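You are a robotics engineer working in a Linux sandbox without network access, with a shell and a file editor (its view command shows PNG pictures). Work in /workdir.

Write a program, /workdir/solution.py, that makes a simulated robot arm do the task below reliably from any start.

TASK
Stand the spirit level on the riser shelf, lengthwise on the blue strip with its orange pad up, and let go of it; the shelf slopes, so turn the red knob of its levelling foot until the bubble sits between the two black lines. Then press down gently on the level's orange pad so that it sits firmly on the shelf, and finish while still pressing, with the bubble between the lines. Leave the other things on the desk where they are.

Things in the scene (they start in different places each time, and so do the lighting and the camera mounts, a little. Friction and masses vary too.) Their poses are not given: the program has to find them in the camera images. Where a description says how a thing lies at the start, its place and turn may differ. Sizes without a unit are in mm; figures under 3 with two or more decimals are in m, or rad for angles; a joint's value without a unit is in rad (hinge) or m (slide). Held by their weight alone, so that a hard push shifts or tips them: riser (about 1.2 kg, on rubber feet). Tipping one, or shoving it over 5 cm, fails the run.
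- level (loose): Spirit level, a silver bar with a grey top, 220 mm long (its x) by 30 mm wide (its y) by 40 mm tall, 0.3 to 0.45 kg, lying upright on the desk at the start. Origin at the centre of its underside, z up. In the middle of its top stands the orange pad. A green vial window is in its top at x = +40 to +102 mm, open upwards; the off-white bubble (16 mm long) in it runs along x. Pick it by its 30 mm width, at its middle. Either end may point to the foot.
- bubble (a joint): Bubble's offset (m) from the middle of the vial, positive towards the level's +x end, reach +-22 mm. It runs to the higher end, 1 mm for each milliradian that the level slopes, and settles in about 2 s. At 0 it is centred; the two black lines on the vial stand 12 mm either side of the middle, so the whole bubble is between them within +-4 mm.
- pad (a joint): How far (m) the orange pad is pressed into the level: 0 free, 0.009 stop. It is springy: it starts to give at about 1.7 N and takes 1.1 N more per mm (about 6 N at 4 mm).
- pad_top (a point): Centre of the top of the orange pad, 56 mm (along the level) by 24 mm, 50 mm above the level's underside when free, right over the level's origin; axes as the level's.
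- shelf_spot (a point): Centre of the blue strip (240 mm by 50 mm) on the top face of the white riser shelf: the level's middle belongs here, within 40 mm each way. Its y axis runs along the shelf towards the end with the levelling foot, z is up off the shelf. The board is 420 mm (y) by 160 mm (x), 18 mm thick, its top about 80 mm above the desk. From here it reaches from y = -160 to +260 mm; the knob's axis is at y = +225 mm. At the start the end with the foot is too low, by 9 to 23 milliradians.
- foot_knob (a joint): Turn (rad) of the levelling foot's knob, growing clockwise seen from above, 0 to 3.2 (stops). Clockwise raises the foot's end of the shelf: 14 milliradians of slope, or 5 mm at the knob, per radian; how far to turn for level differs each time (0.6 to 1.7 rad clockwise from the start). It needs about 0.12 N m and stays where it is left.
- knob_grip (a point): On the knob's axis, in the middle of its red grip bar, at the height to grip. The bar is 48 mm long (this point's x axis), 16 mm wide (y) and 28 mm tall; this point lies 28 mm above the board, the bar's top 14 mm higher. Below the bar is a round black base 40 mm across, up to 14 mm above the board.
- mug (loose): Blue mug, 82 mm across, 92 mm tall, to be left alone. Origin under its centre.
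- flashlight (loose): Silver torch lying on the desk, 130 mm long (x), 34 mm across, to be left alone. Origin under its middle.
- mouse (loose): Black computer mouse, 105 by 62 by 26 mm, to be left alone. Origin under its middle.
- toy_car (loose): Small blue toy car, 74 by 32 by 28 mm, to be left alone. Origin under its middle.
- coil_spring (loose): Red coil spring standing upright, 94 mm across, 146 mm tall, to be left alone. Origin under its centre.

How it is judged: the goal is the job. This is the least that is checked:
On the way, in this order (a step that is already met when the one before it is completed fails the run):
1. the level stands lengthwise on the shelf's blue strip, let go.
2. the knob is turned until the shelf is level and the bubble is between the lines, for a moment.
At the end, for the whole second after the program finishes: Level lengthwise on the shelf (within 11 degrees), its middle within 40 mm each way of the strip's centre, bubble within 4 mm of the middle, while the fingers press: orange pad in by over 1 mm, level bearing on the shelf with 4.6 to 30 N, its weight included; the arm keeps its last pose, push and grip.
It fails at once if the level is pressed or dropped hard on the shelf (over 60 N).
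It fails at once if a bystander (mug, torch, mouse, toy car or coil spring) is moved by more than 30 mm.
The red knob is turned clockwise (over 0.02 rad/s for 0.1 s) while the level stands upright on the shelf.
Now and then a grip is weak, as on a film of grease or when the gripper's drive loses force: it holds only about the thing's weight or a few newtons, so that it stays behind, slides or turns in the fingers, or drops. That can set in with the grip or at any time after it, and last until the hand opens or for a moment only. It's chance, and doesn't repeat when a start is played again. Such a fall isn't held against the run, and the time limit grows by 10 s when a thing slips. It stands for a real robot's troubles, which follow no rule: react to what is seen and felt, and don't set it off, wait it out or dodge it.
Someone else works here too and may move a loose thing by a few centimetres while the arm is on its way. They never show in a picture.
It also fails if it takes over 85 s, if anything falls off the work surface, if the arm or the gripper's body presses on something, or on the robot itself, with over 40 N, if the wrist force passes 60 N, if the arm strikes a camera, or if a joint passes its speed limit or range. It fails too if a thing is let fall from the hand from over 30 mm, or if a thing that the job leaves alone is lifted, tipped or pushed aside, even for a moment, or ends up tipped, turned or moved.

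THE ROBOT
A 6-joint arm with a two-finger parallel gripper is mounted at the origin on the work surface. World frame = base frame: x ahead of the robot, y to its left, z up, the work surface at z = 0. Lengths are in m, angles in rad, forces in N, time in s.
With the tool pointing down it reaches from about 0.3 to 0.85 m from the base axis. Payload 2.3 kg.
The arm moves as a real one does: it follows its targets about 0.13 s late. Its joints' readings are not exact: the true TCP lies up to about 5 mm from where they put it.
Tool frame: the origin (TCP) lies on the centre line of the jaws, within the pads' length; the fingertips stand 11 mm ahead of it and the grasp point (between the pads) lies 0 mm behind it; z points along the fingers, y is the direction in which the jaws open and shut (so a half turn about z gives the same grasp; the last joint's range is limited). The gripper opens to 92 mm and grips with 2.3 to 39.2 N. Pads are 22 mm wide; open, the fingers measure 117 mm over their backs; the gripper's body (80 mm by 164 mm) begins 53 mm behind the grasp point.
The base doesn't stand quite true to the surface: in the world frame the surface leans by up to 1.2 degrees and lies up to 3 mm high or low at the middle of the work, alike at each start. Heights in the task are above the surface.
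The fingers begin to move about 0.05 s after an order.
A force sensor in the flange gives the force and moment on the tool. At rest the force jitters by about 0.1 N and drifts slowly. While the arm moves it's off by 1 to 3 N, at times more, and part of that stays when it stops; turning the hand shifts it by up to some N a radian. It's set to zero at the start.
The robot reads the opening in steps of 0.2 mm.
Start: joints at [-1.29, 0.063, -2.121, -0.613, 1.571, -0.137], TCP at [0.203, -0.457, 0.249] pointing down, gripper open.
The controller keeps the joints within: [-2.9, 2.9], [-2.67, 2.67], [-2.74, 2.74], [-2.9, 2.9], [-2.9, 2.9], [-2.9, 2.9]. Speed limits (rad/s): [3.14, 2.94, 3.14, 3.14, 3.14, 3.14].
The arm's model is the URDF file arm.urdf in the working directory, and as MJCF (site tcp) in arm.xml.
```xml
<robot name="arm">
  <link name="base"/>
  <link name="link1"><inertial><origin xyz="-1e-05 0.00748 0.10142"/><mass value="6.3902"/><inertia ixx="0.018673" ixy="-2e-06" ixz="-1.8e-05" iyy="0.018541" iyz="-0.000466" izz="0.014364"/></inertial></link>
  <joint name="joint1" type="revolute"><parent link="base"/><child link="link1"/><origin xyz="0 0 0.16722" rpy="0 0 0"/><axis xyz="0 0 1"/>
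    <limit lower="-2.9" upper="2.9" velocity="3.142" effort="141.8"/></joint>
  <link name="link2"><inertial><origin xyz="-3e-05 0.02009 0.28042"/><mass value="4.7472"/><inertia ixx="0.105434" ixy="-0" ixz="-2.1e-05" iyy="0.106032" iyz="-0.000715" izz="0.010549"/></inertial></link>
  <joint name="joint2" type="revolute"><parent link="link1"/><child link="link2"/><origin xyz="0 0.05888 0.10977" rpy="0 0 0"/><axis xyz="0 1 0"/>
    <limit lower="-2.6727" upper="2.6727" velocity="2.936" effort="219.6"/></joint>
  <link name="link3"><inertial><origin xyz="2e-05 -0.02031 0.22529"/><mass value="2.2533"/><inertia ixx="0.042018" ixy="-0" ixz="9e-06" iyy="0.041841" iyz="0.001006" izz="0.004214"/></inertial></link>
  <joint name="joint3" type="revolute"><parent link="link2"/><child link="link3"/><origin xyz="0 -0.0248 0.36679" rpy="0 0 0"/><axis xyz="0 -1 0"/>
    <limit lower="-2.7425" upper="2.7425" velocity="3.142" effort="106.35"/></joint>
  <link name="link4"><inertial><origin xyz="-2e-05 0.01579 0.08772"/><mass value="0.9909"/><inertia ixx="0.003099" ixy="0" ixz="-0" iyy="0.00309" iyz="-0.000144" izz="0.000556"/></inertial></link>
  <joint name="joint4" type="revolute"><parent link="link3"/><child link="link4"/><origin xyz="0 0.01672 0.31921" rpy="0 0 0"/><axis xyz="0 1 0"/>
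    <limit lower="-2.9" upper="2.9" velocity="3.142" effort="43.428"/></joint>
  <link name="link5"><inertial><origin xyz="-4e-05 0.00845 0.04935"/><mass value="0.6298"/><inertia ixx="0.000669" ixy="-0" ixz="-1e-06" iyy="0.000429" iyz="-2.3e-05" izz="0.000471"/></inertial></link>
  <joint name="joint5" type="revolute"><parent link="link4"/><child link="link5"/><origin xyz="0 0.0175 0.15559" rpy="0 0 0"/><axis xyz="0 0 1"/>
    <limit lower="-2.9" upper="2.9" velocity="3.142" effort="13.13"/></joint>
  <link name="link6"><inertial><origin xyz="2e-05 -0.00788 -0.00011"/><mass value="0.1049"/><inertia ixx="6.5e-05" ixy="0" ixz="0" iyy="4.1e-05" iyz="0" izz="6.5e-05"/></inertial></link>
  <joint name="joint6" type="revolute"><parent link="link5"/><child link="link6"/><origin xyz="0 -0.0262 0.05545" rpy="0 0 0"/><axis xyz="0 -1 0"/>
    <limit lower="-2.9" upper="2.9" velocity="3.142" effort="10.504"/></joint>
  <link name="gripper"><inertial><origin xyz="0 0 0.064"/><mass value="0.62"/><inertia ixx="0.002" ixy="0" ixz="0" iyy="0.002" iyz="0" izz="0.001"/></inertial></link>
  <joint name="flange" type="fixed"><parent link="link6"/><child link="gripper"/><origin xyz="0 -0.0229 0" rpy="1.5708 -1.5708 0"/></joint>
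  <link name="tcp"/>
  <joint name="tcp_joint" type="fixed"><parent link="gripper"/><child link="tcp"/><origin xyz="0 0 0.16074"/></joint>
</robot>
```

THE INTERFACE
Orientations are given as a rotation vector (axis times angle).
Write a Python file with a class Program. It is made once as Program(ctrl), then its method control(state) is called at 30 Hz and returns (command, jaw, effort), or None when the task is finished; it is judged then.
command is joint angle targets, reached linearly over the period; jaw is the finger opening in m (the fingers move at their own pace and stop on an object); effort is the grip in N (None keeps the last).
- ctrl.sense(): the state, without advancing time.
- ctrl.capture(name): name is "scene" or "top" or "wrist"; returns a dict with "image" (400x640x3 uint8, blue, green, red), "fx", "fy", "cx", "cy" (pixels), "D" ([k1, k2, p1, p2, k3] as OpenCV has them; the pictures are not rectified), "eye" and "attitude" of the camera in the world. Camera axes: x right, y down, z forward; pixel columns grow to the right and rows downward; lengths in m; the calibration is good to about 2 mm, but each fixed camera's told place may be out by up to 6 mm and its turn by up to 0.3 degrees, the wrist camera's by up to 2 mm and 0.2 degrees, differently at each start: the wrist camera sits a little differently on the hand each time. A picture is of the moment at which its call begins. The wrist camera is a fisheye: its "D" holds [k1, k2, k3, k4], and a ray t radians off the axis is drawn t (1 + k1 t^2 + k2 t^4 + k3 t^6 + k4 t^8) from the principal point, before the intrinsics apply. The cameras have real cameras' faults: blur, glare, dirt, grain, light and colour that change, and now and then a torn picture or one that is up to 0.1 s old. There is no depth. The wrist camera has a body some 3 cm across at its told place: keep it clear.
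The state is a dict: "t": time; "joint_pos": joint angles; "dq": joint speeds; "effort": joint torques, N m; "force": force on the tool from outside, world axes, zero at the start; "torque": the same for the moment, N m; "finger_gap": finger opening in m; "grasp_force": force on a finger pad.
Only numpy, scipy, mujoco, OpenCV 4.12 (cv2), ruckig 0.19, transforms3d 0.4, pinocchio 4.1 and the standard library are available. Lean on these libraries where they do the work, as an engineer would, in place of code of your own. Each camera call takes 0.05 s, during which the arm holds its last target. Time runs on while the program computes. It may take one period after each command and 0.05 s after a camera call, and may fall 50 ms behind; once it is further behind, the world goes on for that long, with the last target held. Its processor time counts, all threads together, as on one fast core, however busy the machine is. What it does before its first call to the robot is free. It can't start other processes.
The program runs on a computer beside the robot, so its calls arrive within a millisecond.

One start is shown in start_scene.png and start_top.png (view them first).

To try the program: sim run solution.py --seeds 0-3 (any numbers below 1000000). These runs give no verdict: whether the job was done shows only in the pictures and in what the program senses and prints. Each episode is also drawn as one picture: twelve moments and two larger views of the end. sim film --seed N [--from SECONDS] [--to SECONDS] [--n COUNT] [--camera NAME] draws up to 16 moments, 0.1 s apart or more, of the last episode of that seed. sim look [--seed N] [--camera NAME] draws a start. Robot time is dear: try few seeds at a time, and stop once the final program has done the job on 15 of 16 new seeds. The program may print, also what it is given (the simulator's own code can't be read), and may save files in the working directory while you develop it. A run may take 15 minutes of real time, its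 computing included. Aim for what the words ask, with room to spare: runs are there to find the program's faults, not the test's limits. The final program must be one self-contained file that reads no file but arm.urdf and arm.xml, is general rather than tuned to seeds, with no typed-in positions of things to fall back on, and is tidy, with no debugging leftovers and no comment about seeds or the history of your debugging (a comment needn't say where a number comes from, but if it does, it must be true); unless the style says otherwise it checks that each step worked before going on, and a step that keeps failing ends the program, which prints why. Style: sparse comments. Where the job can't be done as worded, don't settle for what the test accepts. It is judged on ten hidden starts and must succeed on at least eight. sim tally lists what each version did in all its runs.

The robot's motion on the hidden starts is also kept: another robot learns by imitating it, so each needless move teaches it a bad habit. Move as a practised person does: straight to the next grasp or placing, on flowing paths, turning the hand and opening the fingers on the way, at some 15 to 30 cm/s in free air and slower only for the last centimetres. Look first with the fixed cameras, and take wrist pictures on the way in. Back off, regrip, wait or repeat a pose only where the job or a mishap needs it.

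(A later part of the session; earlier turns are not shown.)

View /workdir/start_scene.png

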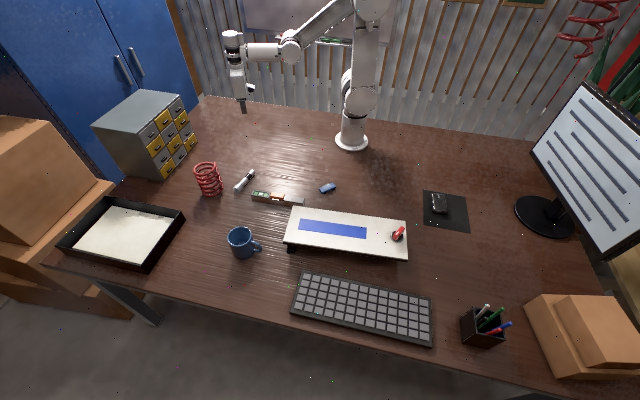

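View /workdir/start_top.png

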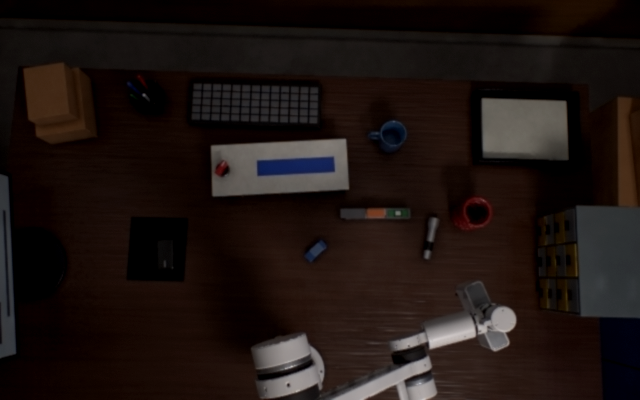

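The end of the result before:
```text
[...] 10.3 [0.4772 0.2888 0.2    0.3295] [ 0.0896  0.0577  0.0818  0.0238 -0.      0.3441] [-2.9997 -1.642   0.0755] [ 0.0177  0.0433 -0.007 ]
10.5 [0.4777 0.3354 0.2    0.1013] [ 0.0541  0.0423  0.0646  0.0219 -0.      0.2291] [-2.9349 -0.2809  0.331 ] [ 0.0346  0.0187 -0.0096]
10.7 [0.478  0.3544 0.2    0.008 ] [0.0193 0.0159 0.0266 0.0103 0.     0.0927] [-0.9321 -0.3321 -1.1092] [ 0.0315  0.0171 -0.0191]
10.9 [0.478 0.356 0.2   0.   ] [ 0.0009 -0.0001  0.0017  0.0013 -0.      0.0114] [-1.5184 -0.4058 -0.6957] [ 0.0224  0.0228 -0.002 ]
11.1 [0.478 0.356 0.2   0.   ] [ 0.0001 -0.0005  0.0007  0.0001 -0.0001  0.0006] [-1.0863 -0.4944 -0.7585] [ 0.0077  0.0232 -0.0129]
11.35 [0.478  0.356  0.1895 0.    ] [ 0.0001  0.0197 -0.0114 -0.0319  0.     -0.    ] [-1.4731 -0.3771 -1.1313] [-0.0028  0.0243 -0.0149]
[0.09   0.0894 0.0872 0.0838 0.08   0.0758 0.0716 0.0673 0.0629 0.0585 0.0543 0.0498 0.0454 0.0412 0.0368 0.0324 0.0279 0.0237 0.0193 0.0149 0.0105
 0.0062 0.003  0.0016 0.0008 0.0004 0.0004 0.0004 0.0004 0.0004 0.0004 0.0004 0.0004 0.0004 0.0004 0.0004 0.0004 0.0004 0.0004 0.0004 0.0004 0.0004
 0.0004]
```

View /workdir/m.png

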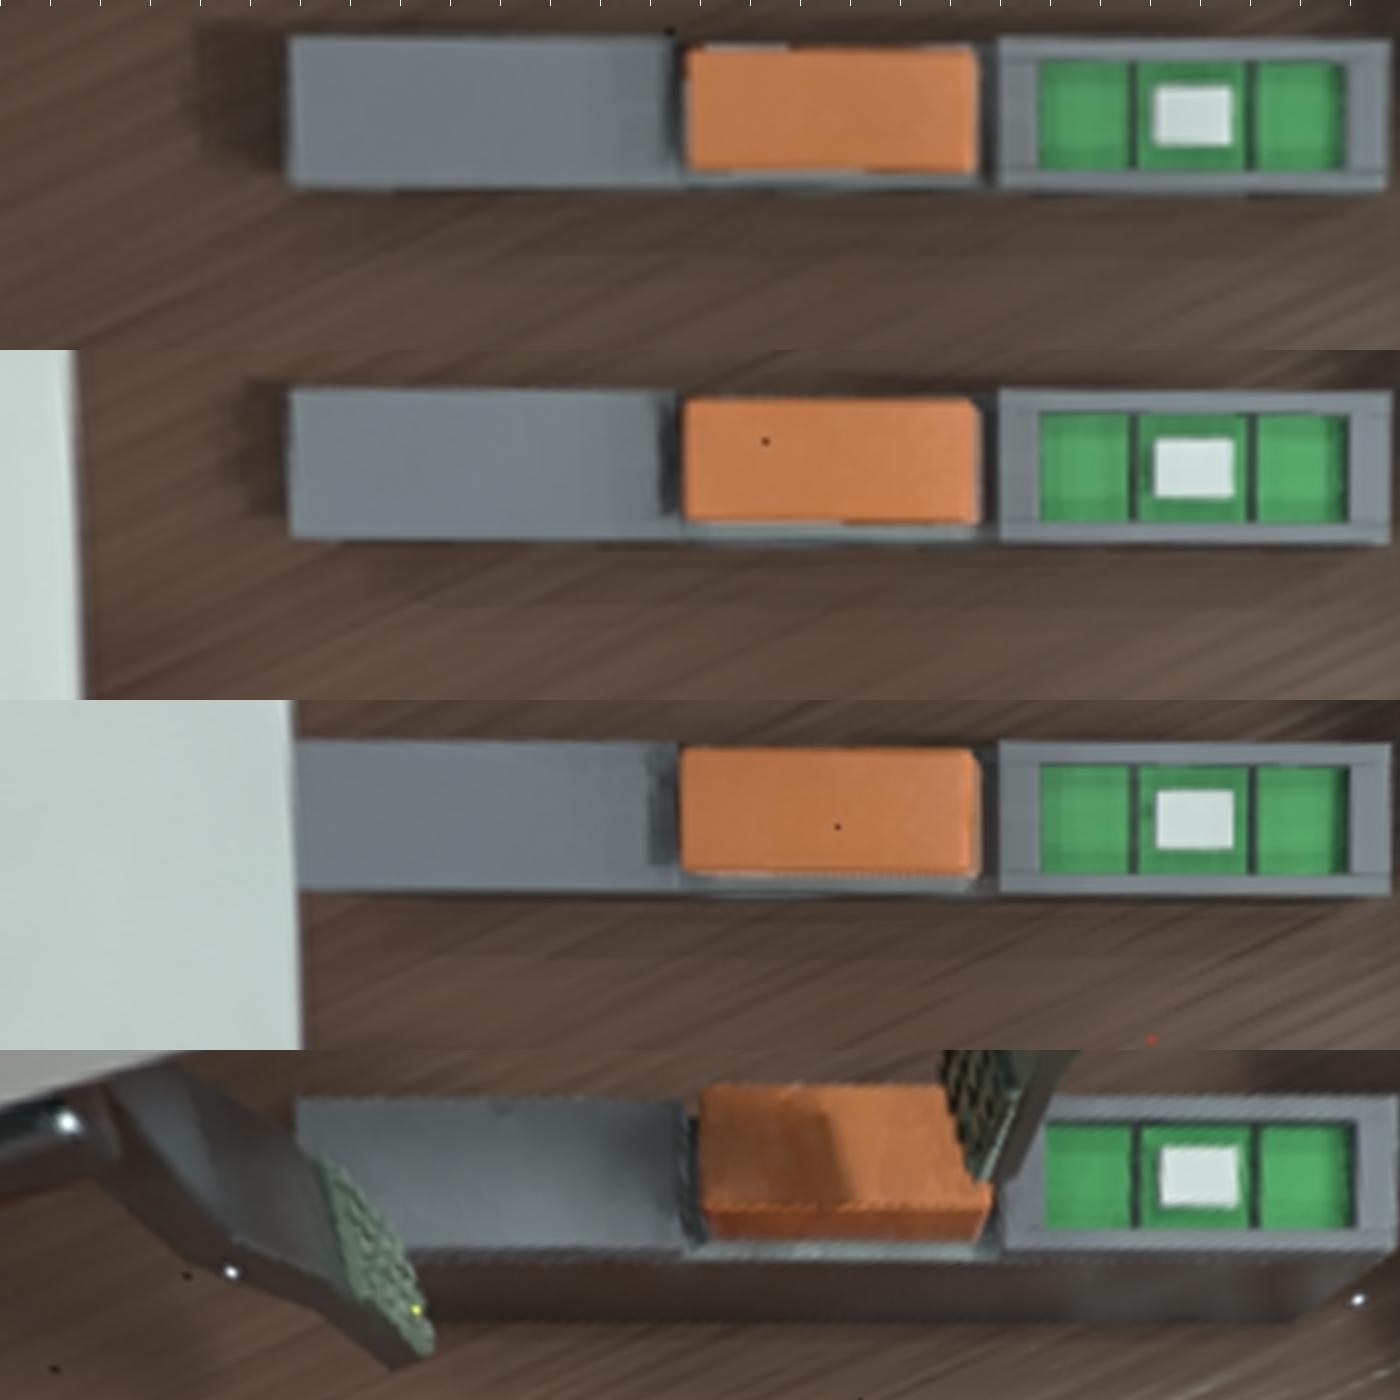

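```bash
cd /workdir; cat > part1.py <<'E'
"""Stand the spirit level on the riser, level the shelf with its knob, and press the level's pad.

All poses are in the desk frame (z = 0 on the desk). A thing's pose is (x, y, z, yaw);
the hand's is (x, y, z, yaw, pitch), with yaw the heading of the tool's x axis.
"""
from collections import namedtuple
from itertools import product

import cv2
import mujoco
import numpy as np
import ruckig
from scipy.spatial.transform import Rotation

cv2.setNumThreads(1)

DT = 1 / 30
SHOT_TIME = 0.05
ARM_LAG = 0.16

# The desk's plane in the base frame, measured by touch.
DESK_AXES = Rotation.from_rotvec([0.0094, 0.004, 0.0]).as_matrix()
DESK_ORIGIN = np.array([0.0, 0.0, -0.0004])
WORK_CENTRE, WORK_REACH = np.array([0.55, 0.0]), 0.5

FINGERTIP = 0.011
LEVEL_WIDTH, LEVEL_TOP, PAD_TOP = 0.030, 0.040, 0.050
VIAL_X, BUBBLE_Z, LINES_Z = 0.071, 0.040, 0.039
SHELF_TOP = 0.080
KNOB_X, KNOB_GRIP_Z, KNOB_TOP, KNOB_WIDTH = 0.225, 0.028, 0.042, 0.016
BUBBLE_PER_RAD, KNOB_RISE_PER_RAD = 0.014, 0.005

# Weights on blue, green and red under which a part stands out from what surrounds it.
RED = np.array([0.0, -1.0, 1.0], np.float32)
ORANGE = np.array([-1.0, 0.0, 1.0], np.float32)
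GREEN = np.array([-0.5, 1.0, -0.5], np.float32)
BLUE = np.array([0.7, 0.0, -1.0], np.float32)
WHITE = np.array([0.5, 0.2, 0.2], np.float32)

CORNERS = np.array(list(product((-1.0, 1.0), repeat=3)))


def wrap(angle):
    return (angle + np.pi) % (2 * np.pi) - np.pi


def turn(yaw, pitch=0.0):
    cy, sy, cp, sp = np.cos(yaw), np.sin(yaw), np.cos(pitch), np.sin(pitch)
    return np.array([[cy * cp, -sy, cy * sp], [sy * cp, cy, sy * sp], [-sp, 0.0, cp]])


def to_desk(pose, points):
    return np.asarray(points) @ turn(*pose[3:5]).T + pose[:3]


def to_local(pose, points):
    return (np.asarray(points) - pose[:3]) @ turn(*pose[3:5])


def box(centre, size):
    return np.asarray(centre) + CORNERS * np.asarray(size) / 2


def level_parts(pose):
    return [(to_desk(pose, box((0, 0, 0.043), (0.056, 0.024, 0.014))), ORANGE),
            (to_desk(pose, box((VIAL_X, 0, LINES_Z), (0.062, 0.022, 0))), GREEN)]


def shelf_parts(pose):
    """pose is (x, y, z, yaw, pitch) of the strip, x towards the foot, then the knob bar's heading."""
    knob = np.r_[to_desk(pose, (KNOB_X, 0, KNOB_GRIP_Z)), pose[5]]
    return [(to_desk(pose, box((0, 0, 0), (0.240, 0.050, 0))), BLUE),
            (to_desk(pose, box((0.05, 0, 0), (0.420, 0.160, 0))), WHITE),
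            (to_desk(knob, box((0, 0, 0), (0.048, KNOB_WIDTH, 0.028))), RED)]


class Pattern:
    """A coarse picture of a thing from above, painted from (x, length, width, colour) patches."""
    CHANNELS = np.array([[0, -1, 1], [-1, 0.5, 0.5], [0.1, 0.1, 0.1]], np.float32)

    def __init__(self, cell, size, ground, patches):
        self.cell = cell
        x, y = np.meshgrid(*[np.arange(n) - (n - 1) / 2 for n in size])
        image = np.full(x.shape + (3,), ground, np.float32)
        for centre, length, width, colour in patches:
            cover = (np.clip((length / 2 - abs(x * 1e-3 - centre)) * 1e3 + 0.5, 0, 1)
                     * (abs(y * 1e-3) < width / 2))[..., None]
            image += cover * (np.float32(colour) - image)
        image = cv2.resize(image, None, fx=1e-3 / cell, fy=1e-3 / cell, interpolation=cv2.INTER_AREA)
        self.image = cv2.transform(image, self.CHANNELS)


DESK_COLOUR, STRIP_COLOUR = (65, 75, 100), (170, 90, 60)
LEVEL_PATCHES = [(0, 0.220, 0.030, (125, 120, 118)), (0, 0.056, 0.024, (70, 120, 200)),
                 (VIAL_X, 0.062, 0.022, (90, 150, 80))]
LEVEL_ON_DESK = Pattern(0.005, (230, 40), DESK_COLOUR, LEVEL_PATCHES)
LEVEL_ON_SHELF = Pattern(0.005, (220, 30), STRIP_COLOUR, LEVEL_PATCHES)
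SHELF = Pattern(0.010, (560, 200), DESK_COLOUR,
                [(0.05, 0.420, 0.160, (225, 225, 225)), (0, 0.240, 0.050, STRIP_COLOUR),
                 (KNOB_X, 0.030, 0.040, (70, 70, 170))])


class View:
    """One camera picture with its geometry."""

    def __init__(self, shot):
        self.image = shot["image"].astype(np.float32)
        self.K = np.array([[shot["fx"], 0, shot["cx"]], [0, shot["fy"], shot["cy"]], [0, 0, 1.0]])
        self.D = np.asarray(shot["D"], float)
        self.lens = cv2.fisheye if len(self.D) == 4 else cv2
        self.eye = DESK_AXES.T @ (shot["eye"] - DESK_ORIGIN)
        self.axes = DESK_AXES.T @ Rotation.from_rotvec(shot["attitude"]).as_matrix()

    def pixels(self, points):
        rays = ((points - self.eye) @ self.axes).reshape(1, -1, 3)
        found = self.lens.projectPoints(rays, np.zeros(3), np.zeros(3), self.K, self.D)[0]
        return found.reshape(points.shape[:-1] + (2,))

    def plan(self, pose, size, cell):
        """The picture laid out on the horizontal plane through pose, columns along its x axis."""
        corner = to_desk(pose, (-(size[0] - 1) / 2 * cell, -(size[1] - 1) / 2 * cell, 0))
        rays = self.axes.T @ np.c_[turn(pose[3])[:, :2] * cell, corner - self.eye]
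        maps = self.lens.initUndistortRectifyMap(self.K, self.D, np.linalg.inv(rays), np.eye(3),
                                                 size, cv2.CV_32FC1)
        return cv2.remap(self.image, *maps, cv2.INTER_LINEAR)

    def search(self, pattern, centre, height, reach, yaws):
        """Best match of the pattern within reach of centre: (correlation, x, y, yaw)."""
        rows, cols = pattern.image.shape[:2]
        slack = int(reach / pattern.cell)
        size = np.array([cols + 2 * slack, rows + 2 * slack])
        side = int(size[0]) + 4
        plan = self.plan(np.r_[centre[:2], height, 0], (2 * side, 2 * side), pattern.cell / 2)
        plan = cv2.transform(cv2.resize(plan, (side, side), interpolation=cv2.INTER_AREA), pattern.CHANNELS)
        # Faint grain keeps blank areas from correlating with anything.
        plan += np.random.default_rng(0).standard_normal(plan.shape, np.float32)
        best = (-1.0, 0.0, 0.0, 0.0)
        for yaw in yaws:
            spin = turn(yaw)[:2, :2]
            warp = np.c_[spin, (side - 1) / 2 - spin @ (size - 1) / 2]
            turned = cv2.warpAffine(plan, warp, size.tolist(), flags=cv2.INTER_LINEAR | cv2.WARP_INVERSE_MAP,
                                    borderMode=cv2.BORDER_REFLECT)
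            _, score, _, at = cv2.minMaxLoc(cv2.matchTemplate(turned, pattern.image, cv2.TM_CCOEFF_NORMED))
            best = max(best, (score, *(centre[:2] + spin @ (np.array(at) - slack) * pattern.cell), yaw))
        return best

    def outline(self, parts):
        """Samples on the parts' silhouettes: part numbers, and weights on the parts' corners."""
        owner, mix = [], []
        for n, (corners, _) in enumerate(parts):
            rays = corners - self.eye
            flat = (rays[:, :2] / -rays[:, 2:]).astype(np.float32)
            hull = cv2.convexHull(flat * 1000, clockwise=True, returnPoints=False).ravel()
            for a, b in zip(hull, np.roll(hull, -1)):
                count = int(np.clip(np.linalg.norm(corners[a] - corners[b]) / 0.003, 3, 18))
                share = np.linspace(0.12, 0.88, count)
                rows = np.zeros((2, count, 8 * len(parts)))
                rows[:, :, 8 * n + a] = 1 - share, 0.99 - share
                rows[:, :, 8 * n + b] = share, share + 0.01
                owner += [n] * count
                mix.append(rows)
        return np.array(owner), np.concatenate(mix, axis=1)

    def fit(self, model, guess, spread, ranges=(0.010, 0.005, 0.003)):
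        """Fit the model's outlines to the colour edges. Returns the pose and each part's matched share."""
        pose = np.array(guess, float)
        stiffness = np.diag(1 / np.square(spread))
        for reach in ranges:
            parts = model(pose)
            owner, mix = self.outline(parts)
            nudged = [parts] + [model(pose + 1e-4 * step) for step in np.eye(len(pose))]
            corners = np.array([np.vstack([c for c, _ in p]) for p in nudged])
            moved = self.pixels(mix[0] @ corners)
            at = moved[0]
            along = self.pixels(mix[1] @ corners[0]) - at
            normal = along[:, ::-1] * (1, -1) / (np.linalg.norm(along, axis=1, keepdims=True) + 1e-9)
            slope = np.einsum("knd,nd->nk", moved[1:] - at, normal) / 1e-4
            span = max(2.5, reach * self.K[0, 0] / np.linalg.norm(pose[:3] - self.eye))
            offset, strength = self.edges(at, normal, np.array([c for _, c in parts])[owner], span)
            for n in range(len(parts)):
                typical = max(np.percentile(strength[owner == n], 75), 6.0)
                strength[owner == n] = np.clip(2 * strength[owner == n] / typical - 0.5, 0, 1)
            step = np.zeros(len(pose))
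            for tolerance in (span, span / 2, span / 4, 0.6):
                weight = 4 * strength / (1 + ((offset - slope @ step) / tolerance) ** 2) ** 2
                step = np.linalg.solve(slope.T * weight @ slope + stiffness,
                                       slope.T * weight @ offset + stiffness @ (guess - pose))
            pose += step
        matched = (abs(offset - slope @ step) < 1.0) & (strength > 0.3)
        return pose, np.array([matched[owner == n].mean() for n in range(len(parts))])

    def edges(self, at, normal, colours, span):
        """Offset (pixels) and size of the strongest fall in colour along each outward normal."""
        steps = np.arange(-int(2 * span) - 3, int(2 * span) + 4) / 2
        grid = (at[:, None] + normal[:, None] * steps[:, None]).astype(np.float32)
        line = np.einsum("nsc,nc->ns", cv2.remap(self.image, grid, None, cv2.INTER_LINEAR), colours)
        fall = (line[:, :-4] + line[:, 1:-3] - line[:, 3:-1] - line[:, 4:]) / 2
        peak = np.argmax(fall[:, 1:-1], axis=1) + 1
        a, b, c = (fall[np.arange(len(at)), peak + k] for k in (-1, 0, 1))
        fraction = np.clip((c - a) / np.maximum(2 * (2 * b - a - c), 1e-6), -0.5, 0.5)
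        inside = np.all((at > span + 2) & (at < np.array(self.image.shape[1::-1]) - span - 3), axis=1)
        return steps[peak + 2] + fraction / 2, b * inside * (b >= np.maximum(a, c))

    def bubble(self, level):
        """The bubble's offset from the middle of the two lines, or None if it can't be made out."""
        cell, count = 0.00025, 321
        x = (np.arange(count) - count // 2) * cell

        def strip(height):
            return self.plan(np.r_[to_desk(level, (VIAL_X, 0, height)), level[3]], (count, 81), cell)

        def around(profile, centres):
            return np.interp(centres, x, profile)

        sides = strip(LINES_Z)[np.r_[2:12, 69:79], :, 1].mean(axis=0)
        shifts = x[abs(x) <= 0.002]
        dark = sum(around(sides, shifts + s - 0.002) + around(sides, shifts + s + 0.002)
                   - 2 * around(sides, shifts + s) for s in (-0.012, 0.012))
        middle = shifts[np.argmax(dark)]

        pale = strip(BUBBLE_Z)[:, :, ::2].mean(axis=2)
        rise = pale[26:55].mean(axis=0) - np.median(pale[np.r_[2:10, 71:79]][:, abs(x) < 0.028])
        centres = x[abs(x - middle) <= 0.024]
        body = np.array([around(rise, centres + s) for s in np.linspace(-0.008, 0.008, 33)]).mean(axis=0)
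        best = np.argmax(body)
        elsewhere = rise[(abs(x - centres[best]) > 0.011) & (abs(x - middle) < 0.028)]
        if body[best] < 10 or np.percentile(elsewhere, 90) > 0.5 * body[best]:
            return None
        return centres[best] - middle


def find_level(view, centre, floor, reach, yaws):
    """The upright level on the surface at height floor: (score, pose)."""
    pattern = LEVEL_ON_SHELF if floor > SHELF_TOP / 2 else LEVEL_ON_DESK
    score, x, y, yaw = view.search(pattern, centre, floor + 0.044, reach, yaws)
    pose, matched = view.fit(level_parts, np.array([x, y, floor, yaw]), (0.02, 0.02, 0.002, 0.3))
    return score * matched.mean(), pose


def find_shelf(view):
    """The shelf anywhere in the work area: (score, pose)."""
    score, x, y, yaw = view.search(SHELF, WORK_CENTRE, SHELF_TOP, WORK_REACH, np.arange(48) * np.pi / 24)
    guess = np.array([x, y, SHELF_TOP, wrap(yaw), 0.016, wrap(yaw) - np.pi / 2 - 0.4])
    pose, matched = view.fit(shelf_parts, guess, (0.02, 0.02, 0.0005, 0.2, 0.002, 0.3), (0.02, 0.01, 0.005))
    return score * matched[:2].mean(), pose


Post = namedtuple("Post", "radius height colour")
SPRING, MUG = Post(0.047, 0.146, RED), Post(0.041, 0.092, -ORANGE)


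def find_post(views, post, near, shelf):
    """Centre of an upright round bystander within 0.3 m of near, or None."""
    cell, count = 0.004, 181
    u = (np.arange(count) - count // 2) * cell
    r = np.hypot(*np.meshgrid(u, u))[70:-70, 70:-70]
    disc, ring = r < post.radius, (r > post.radius + 0.008) & (r < post.radius + 0.03)
    votes = np.zeros((count, count), np.float32)
    for view, share in product(views, (0.1, 0.5, 0.95)):
        plan = view.plan(np.r_[near[:2], share * post.height, 0], (count, count), cell)
        tint = plan @ post.colour / (plan.sum(axis=2) + 30)
        votes += np.clip(tint - np.median(tint), 0, 0.25) / (3 * len(views))
    votes = cv2.filter2D(votes, -1, disc / disc.sum() - ring / ring.sum())
    places = np.dstack([*np.meshgrid(u + near[0], u + near[1]), votes * 0])
    on_shelf = np.all(abs(to_local(shelf, places)[..., :2] - (0.05, 0)) < (0.22, 0.1), axis=2)
    votes[on_shelf | (np.hypot(*np.meshgrid(u, u)) > 0.3)] = 0
    best = np.unravel_index(np.argmax(votes), votes.shape)
    return places[best][:2] if votes[best] > 0.04 else None
E
cat > t3.py <<'E'
import pickle,glob,time
from part1 import *
np.set_printoptions(precision=4,suppress=True,linewidth=170)
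P=[pickle.load(open(f,'rb')) for f in sorted(glob.glob('d/p_*'))]
Y=np.arange(48)*np.pi/24
for p in P:
    for n in ('top','scene','wrist'):
        v=View(p[n][0]);t=time.process_time();s,L=find_level(v,WORK_CENTRE,0,WORK_REACH,Y);t1=time.process_time();s2,S=find_shelf(v);t2=time.process_time()
        if n=='top':L0,S0=L,S
        print(n,round(s,2),L,round(s2,2),S,round(t1-t,2),round(t2-t1,2),find_post([v],SPRING,L0,S0),find_post([v],MUG,L0,S0))
    vs=[View(p[n][0]) for n in('top','scene')];t=time.process_time();print(find_post(vs,SPRING,L0,S0),find_post(vs,MUG,L0,S0),time.process_time()-t)
pics,log=pickle.load(open(glob.glob('d/q_*')[0],'rb'))
w=[View(p[3]) for p in pics if p[1]=='wrist'][1:]
for v in w[:4]:
    t=time.process_time();s,L=find_level(v,np.array([.414,-.234]),0,.06,1.17+np.arange(-3,4)*.13);t1=time.process_time();print(s,L,v.bubble(L),t1-t,time.process_time()-t1)
S=find_shelf(View(pics[0][3]))[1];print(S)
for v in w[4:]:
    t=time.process_time();print(*v.fit(shelf_parts,S,(.02,.02,.01,.1,.01,.5)),time.process_time()-t)
c=dict(P[0]['top'][0])
for i in range(1,32):
    if i==7: continue
    c['image']=cv2.imread(f'pics/look_{i}.png');v=View(c);s,L=find_level(v,WORK_CENTRE,0,WORK_REACH,Y);s2,S=find_shelf(v)
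    print(i,round(s,2),L,round(s2,2),S,find_post([v],SPRING,L,S),find_post([v],MUG,L,S))
E
OMP_NUM_THREADS=1 python t3.py
```

```text
top 0.71 [ 0.477  -0.2545  0.0001  0.1906] 0.92 [ 0.5856  0.1366  0.0804  1.3925  0.0142 -0.6296] 0.46 0.19 [ 0.537  -0.5225] [ 0.753  -0.2785]
scene 0.82 [ 0.4668 -0.2531 -0.0005  0.1865] 0.81 [ 0.5729  0.1374  0.0803  1.3861  0.0155 -0.6702] 0.53 0.25 [ 0.537  -0.5225] [ 0.741  -0.2705]
wrist 0.71 [ 0.4748 -0.2513 -0.0022  0.167 ] 0.06 [ 0.7731 -0.2654  0.08   -2.8321  0.0155 -4.9222] 0.56 0.21 None [ 0.741  -0.2745]
[ 0.537  -0.5225] [ 0.741  -0.2705] 0.04006989100000036
top 0.81 [ 0.4167 -0.2281  0.0004  1.1498] 0.88 [ 0.4871  0.1231  0.0801  1.6053  0.0156 -0.5974] 0.55 0.25 [ 0.5487 -0.4961] [ 0.6887 -0.2321]
scene 0.81 [ 0.4157 -0.222  -0.0008  1.126 ] 0.85 [ 0.4862  0.1282  0.0802  1.6003  0.016  -0.2898] 0.59 0.26 [ 0.5967 -0.4681] [ 0.6887 -0.2201]
wrist 0.18 [ 0.2523 -0.2283  0.      5.0424] 0.14 [ 0.6532 -0.2344  0.0799 -3.014   0.0154 -5.0533] 0.57 0.25 [ 0.5207 -0.5081] [ 0.6887 -0.2201]
[ 0.5567 -0.4921] [ 0.6847 -0.2281] 0.048541968000000324
top 0.78 [ 0.4653 -0.3768 -0.0002  0.6554] 0.9 [0.6426 0.0317 0.0803 1.767  0.0156 0.0569] 0.47 0.17 [ 0.5293 -0.4968] [ 0.7413 -0.2608]
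scene 0.78 [ 0.4742 -0.3841 -0.0008  0.6527] 0.77 [ 0.6482  0.0232  0.0803  1.762   0.0158 -0.1068] 0.4 0.15 [ 0.5453 -0.5048] [ 0.7413 -0.2808]
wrist 0.84 [ 0.4711 -0.381  -0.0022  0.6428] 0.5 [ 0.6603  0.0338  0.0802  1.7536  0.0149 -0.2652] 0.35 0.14 [ 0.5213 -0.5048] [ 0.7453 -0.2728]
[ 0.5373 -0.5048] [ 0.7453 -0.2728] 0.02341417400000001
top 0.68 [ 0.5043 -0.1543  0.0007  3.0716] 0.66 [ 0.5384  0.0703  0.0802  1.3513  0.0152 -0.9027] 0.34 0.15 None [ 0.7003 -0.2743]
scene 0.78 [ 0.4982 -0.1547 -0.      3.0826] 0.7 [ 0.5279  0.0696  0.0804  1.3589  0.0164 -0.8223] 0.36 0.16 None [ 0.6803 -0.2783]
wrist 0.48 [ 0.5075 -0.1465  0.0017  3.0962] 0.13 [ 0.6496 -0.2965  0.0796 -2.7478  0.014  -4.9955] 0.46 0.24 None [ 0.6963 -0.2663]
None [ 0.6923 -0.2703] 0.040887164999999115
top 0.82 [ 0.5954 -0.2848  0.0002  0.9084] 0.9 [ 0.5786  0.0055  0.0801  1.3821  0.0155 -0.7343] 0.55 0.25 [ 0.5474 -0.5328] [ 0.7514 -0.2808]
scene 0.78 [ 0.5881 -0.2883 -0.0002  0.8745] 0.76 [ 0.5695  0.0045  0.0805  1.385   0.0164 -0.5771] 0.57 0.27 [ 0.5434 -0.5448] [ 0.7274 -0.2968]
wrist 0.82 [ 0.6023 -0.2825 -0.0022  0.8798] 0.44 [ 0.5898  0.0084  0.0801  1.3676  0.0158 -0.5638] 0.53 0.25 [ 0.5434 -0.5368] [ 0.7554 -0.2768]
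[ 0.5474 -0.5408] [ 0.7434 -0.2808] 0.04659652099999967
top 0.8 [ 0.5361 -0.3285  0.0004  3.6446] 0.42 [ 0.5245  0.049   0.08    1.47    0.016  -0.8745] 0.57 0.26 [ 0.5801 -0.5205] [ 0.7041 -0.2485]
scene 0.82 [ 0.5334 -0.3347 -0.0005  3.661 ] 0.86 [ 0.5172  0.0479  0.0804  1.4718  0.0159 -0.7539] 0.56 0.23 [ 0.5801 -0.5285] [ 0.6961 -0.2485]
wrist 0.81 [ 0.5389 -0.3268 -0.0029  3.6628] 0.09 [ 0.6922 -0.2533  0.0802 -2.7256  0.0167 -4.7699] 0.55 0.25 [ 0.5601 -0.5205] [ 0.7041 -0.2445]
[ 0.5841 -0.5245] [ 0.7001 -0.2485] 0.049103200000001124
0.9163138270378113 [ 0.3997 -0.1975 -0.0045  1.1317] 0.00025 0.021519273000000894 0.004745613999999065
0.8186988240480424 [ 0.4002 -0.1973 -0.0029  1.1307] 0.0005 0.019037156999999638 0.004340913000000057
0.7900013971328735 [ 0.4007 -0.1972 -0.0023  1.1311] 0.00025 0.020472490999999593 0.0046051230000010435
0.7622073305064234 [ 0.4016 -0.1956 -0.0028  1.137 ] 0.0005 0.01935520199999985 0.004309594000000416
[ 0.4871  0.1231  0.0801  1.6053  0.0156 -0.5974]
[ 0.4841  0.1287  0.0814  1.6001  0.0174 -0.5974] [1.     0.6806 0.    ] 0.01177046299999951
[ 0.4841  0.1283  0.0824  1.5989  0.0224 -0.2305] [1.     0.9583 0.6552] 0.011317790000001438
[ 0.4843  0.1283  0.0826  1.5989  0.0221 -0.227 ] [1.     0.9722 0.4068] 0.01129515500000089
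1 0.79 [ 0.451  -0.3404 -0.0003  0.6414] 0.85 [ 0.6355  0.0631  0.0804  1.741   0.0154 -0.0384] [ 0.511  -0.4604] [ 0.727  -0.2284]
2 0.71 [ 0.477  -0.2545  0.0001  0.1906] 0.92 [ 0.5856  0.1366  0.0804  1.3925  0.0142 -0.6296] [ 0.537  -0.5225] [ 0.753  -0.2785]
3 0.83 [ 0.4307 -0.1897 -0.0003  1.132 ] 0.89 [ 0.5047  0.1551  0.0799  1.5953  0.0166 -0.462 ] [ 0.5627 -0.4577] [ 0.7027 -0.1977]
4 0.83 [ 0.5776 -0.243  -0.0003  0.9355] 0.82 [ 0.5532  0.041   0.0796  1.41    0.0172 -0.7742] [ 0.5376 -0.487 ] [ 0.7336 -0.235 ]
5 0.81 [ 0.5372 -0.2852 -0.0003  3.6526] 0.47 [ 0.5213  0.0856  0.0799  1.4672  0.0162 -0.6891] [ 0.5772 -0.4732] [ 0.7012 -0.2052]
6 0.77 [ 0.4417 -0.1333 -0.0001  5.3563] 0.66 [ 0.5116  0.1856  0.0802  1.4957  0.0151 -0.6989] [ 0.5217 -0.4213] [ 0.6817 -0.1973]
8 0.75 [ 0.4016 -0.359  -0.0006  5.7194] 0.75 [ 0.5391 -0.0349  0.0797  1.4388  0.0163 -0.6487] [ 0.5216 -0.511 ] [ 0.3416 -0.095 ]
9 0.14 [ 0.9107  0.4715 -0.0001  0.3226] 0.52 [ 0.5474  0.1219  0.08    1.3722  0.0157 -0.693 ] None None
10 0.76 [ 0.5467 -0.3896  0.0001  2.3701] 0.83 [ 0.4756  0.1489  0.0803  1.4146  0.0147 -0.7496] [ 0.4867 -0.4736] [ 0.7387 -0.1936]
11 0.77 [ 0.5323 -0.266  -0.0006  3.1453] 0.89 [ 0.5972  0.1542  0.0802  1.4767  0.015  -0.815 ] [ 0.5523 -0.518 ] [ 0.7123 -0.206 ]
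12 0.79 [ 0.439  -0.1994 -0.0006  4.4412] 0.88 [ 0.6175  0.0167  0.0801  1.7197  0.0156 -0.3602] None [ 0.727  -0.2474]
13 0.72 [ 0.4271 -0.3433  0.0003  3.1037] 0.93 [ 0.5129  0.1142  0.0798  1.3958  0.0171 -0.877 ] [ 0.5231 -0.5033] [ 0.3631 -0.0793]
14 0.71 [ 0.5922 -0.2151  0.0002  3.0628] 0.86 [ 0.4503  0.1181  0.0802  1.5035  0.0152 -0.6593] [ 0.5562 -0.4871] [ 0.8282 -0.2791]
15 0.75 [ 0.4069 -0.2191 -0.0002 -0.032 ] 0.69 [ 0.6197  0.0758  0.0801  1.4696  0.0154 -0.2563] [ 0.5269 -0.4911] [ 0.7069 -0.2191]
16 0.6 [ 0.5573 -0.1553  0.0003  4.0894] 0.43 [ 0.4802  0.1702  0.0801  1.4092  0.0155 -0.4776] [ 0.5253 -0.4513] [ 0.7053 -0.2073]
17 0.76 [ 0.5032 -0.2308 -0.0005  2.2661] 0.88 [ 0.5432  0.0295  0.0796  1.3734  0.017  -0.897 ] [ 0.4872 -0.5028] [ 0.6912 -0.1948]
18 0.76 [ 0.5298 -0.3454 -0.0004  1.9298] 0.68 [ 0.4907  0.102   0.0799  1.5614  0.0162 -0.5146] [ 0.4658 -0.5014] [ 0.6898 -0.2254]
19 0.8 [ 0.4749 -0.2687 -0.0001  3.67  ] 0.78 [ 0.6248  0.0604  0.0802  1.3592  0.0153 -0.8159] [ 0.5589 -0.4367] [ 0.6749 -0.1887]
20 0.79 [ 0.4777 -0.3172  0.0001  4.4308] 0.9 [ 0.5932  0.1051  0.0802  1.6325  0.0151 -0.4036] [ 0.5537 -0.4732] [ 0.7217 -0.2332]
21 0.76 [ 0.417  -0.3273 -0.0005  5.8277] 0.9 [ 0.4746  0.1997  0.0801  1.3877  0.0155 -0.5867] [ 0.489  -0.5673] [ 0.369  -0.0713]
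22 0.8 [ 0.5336 -0.3076 -0.0006  4.0283] 0.85 [ 0.4698  0.1681  0.0797  1.5658  0.0173 -0.6994] [ 0.5496 -0.4916] [ 0.6896 -0.2396]
23 0.8 [ 0.4146 -0.2574 -0.0005  3.8556] 0.65 [ 0.6628 -0.0536  0.0798  1.5418  0.0166 -0.3547] [ 0.5546 -0.5014] [ 0.6826 -0.3134]
24 0.77 [ 0.545  -0.3359 -0.0003  0.3937] 0.87 [ 0.5619  0.0039  0.0797  1.6473  0.0161 -0.2131] [ 0.501  -0.4879] [ 0.709  -0.2439]
25 0.7 [ 0.4515 -0.3358 -0.0003  5.5749] 0.91 [ 0.5425  0.0777  0.0797  1.4696  0.0168 -0.8041] [ 0.5435 -0.4998] [ 0.7355 -0.2598]
26 0.78 [ 0.458  -0.1505 -0.0003  1.6904] 0.82 [ 0.4781  0.2376  0.0795  1.3767  0.0185 -0.7784] None [ 0.694  -0.1505]
27 0.78 [ 0.4353 -0.4009 -0.0003  1.6006] 0.7 [ 0.441   0.1265  0.08    1.4817  0.0159 -0.6391] [ 0.5233 -0.5529] [ 0.6913 -0.2449]
28 0.8 [ 0.427  -0.1286  0.      4.0493] 0.87 [ 0.609   0.0237  0.0802  1.6181  0.0154 -0.4781] None [ 0.703  -0.2246]
29 0.76 [ 0.5349 -0.2559 -0.0005  0.4669] 0.92 [ 0.4628  0.1565  0.08    1.5853  0.0164 -0.3264] [ 0.4869 -0.5479] [ 0.7189 -0.1999]
30 0.68 [ 0.4801 -0.2864 -0.0004  1.6497] 0.81 [ 0.4584  0.1839  0.0804  1.4915  0.0143 -0.4128] [ 0.5481 -0.5264] [ 0.7041 -0.2064]
31 0.75 [ 0.5506 -0.2227  0.0001  2.2964] 0.83 [ 0.641   0.0134  0.0803  1.4408  0.0151 -0.7207] [ 0.5066 -0.5187] [ 0.7386 -0.2547]
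```

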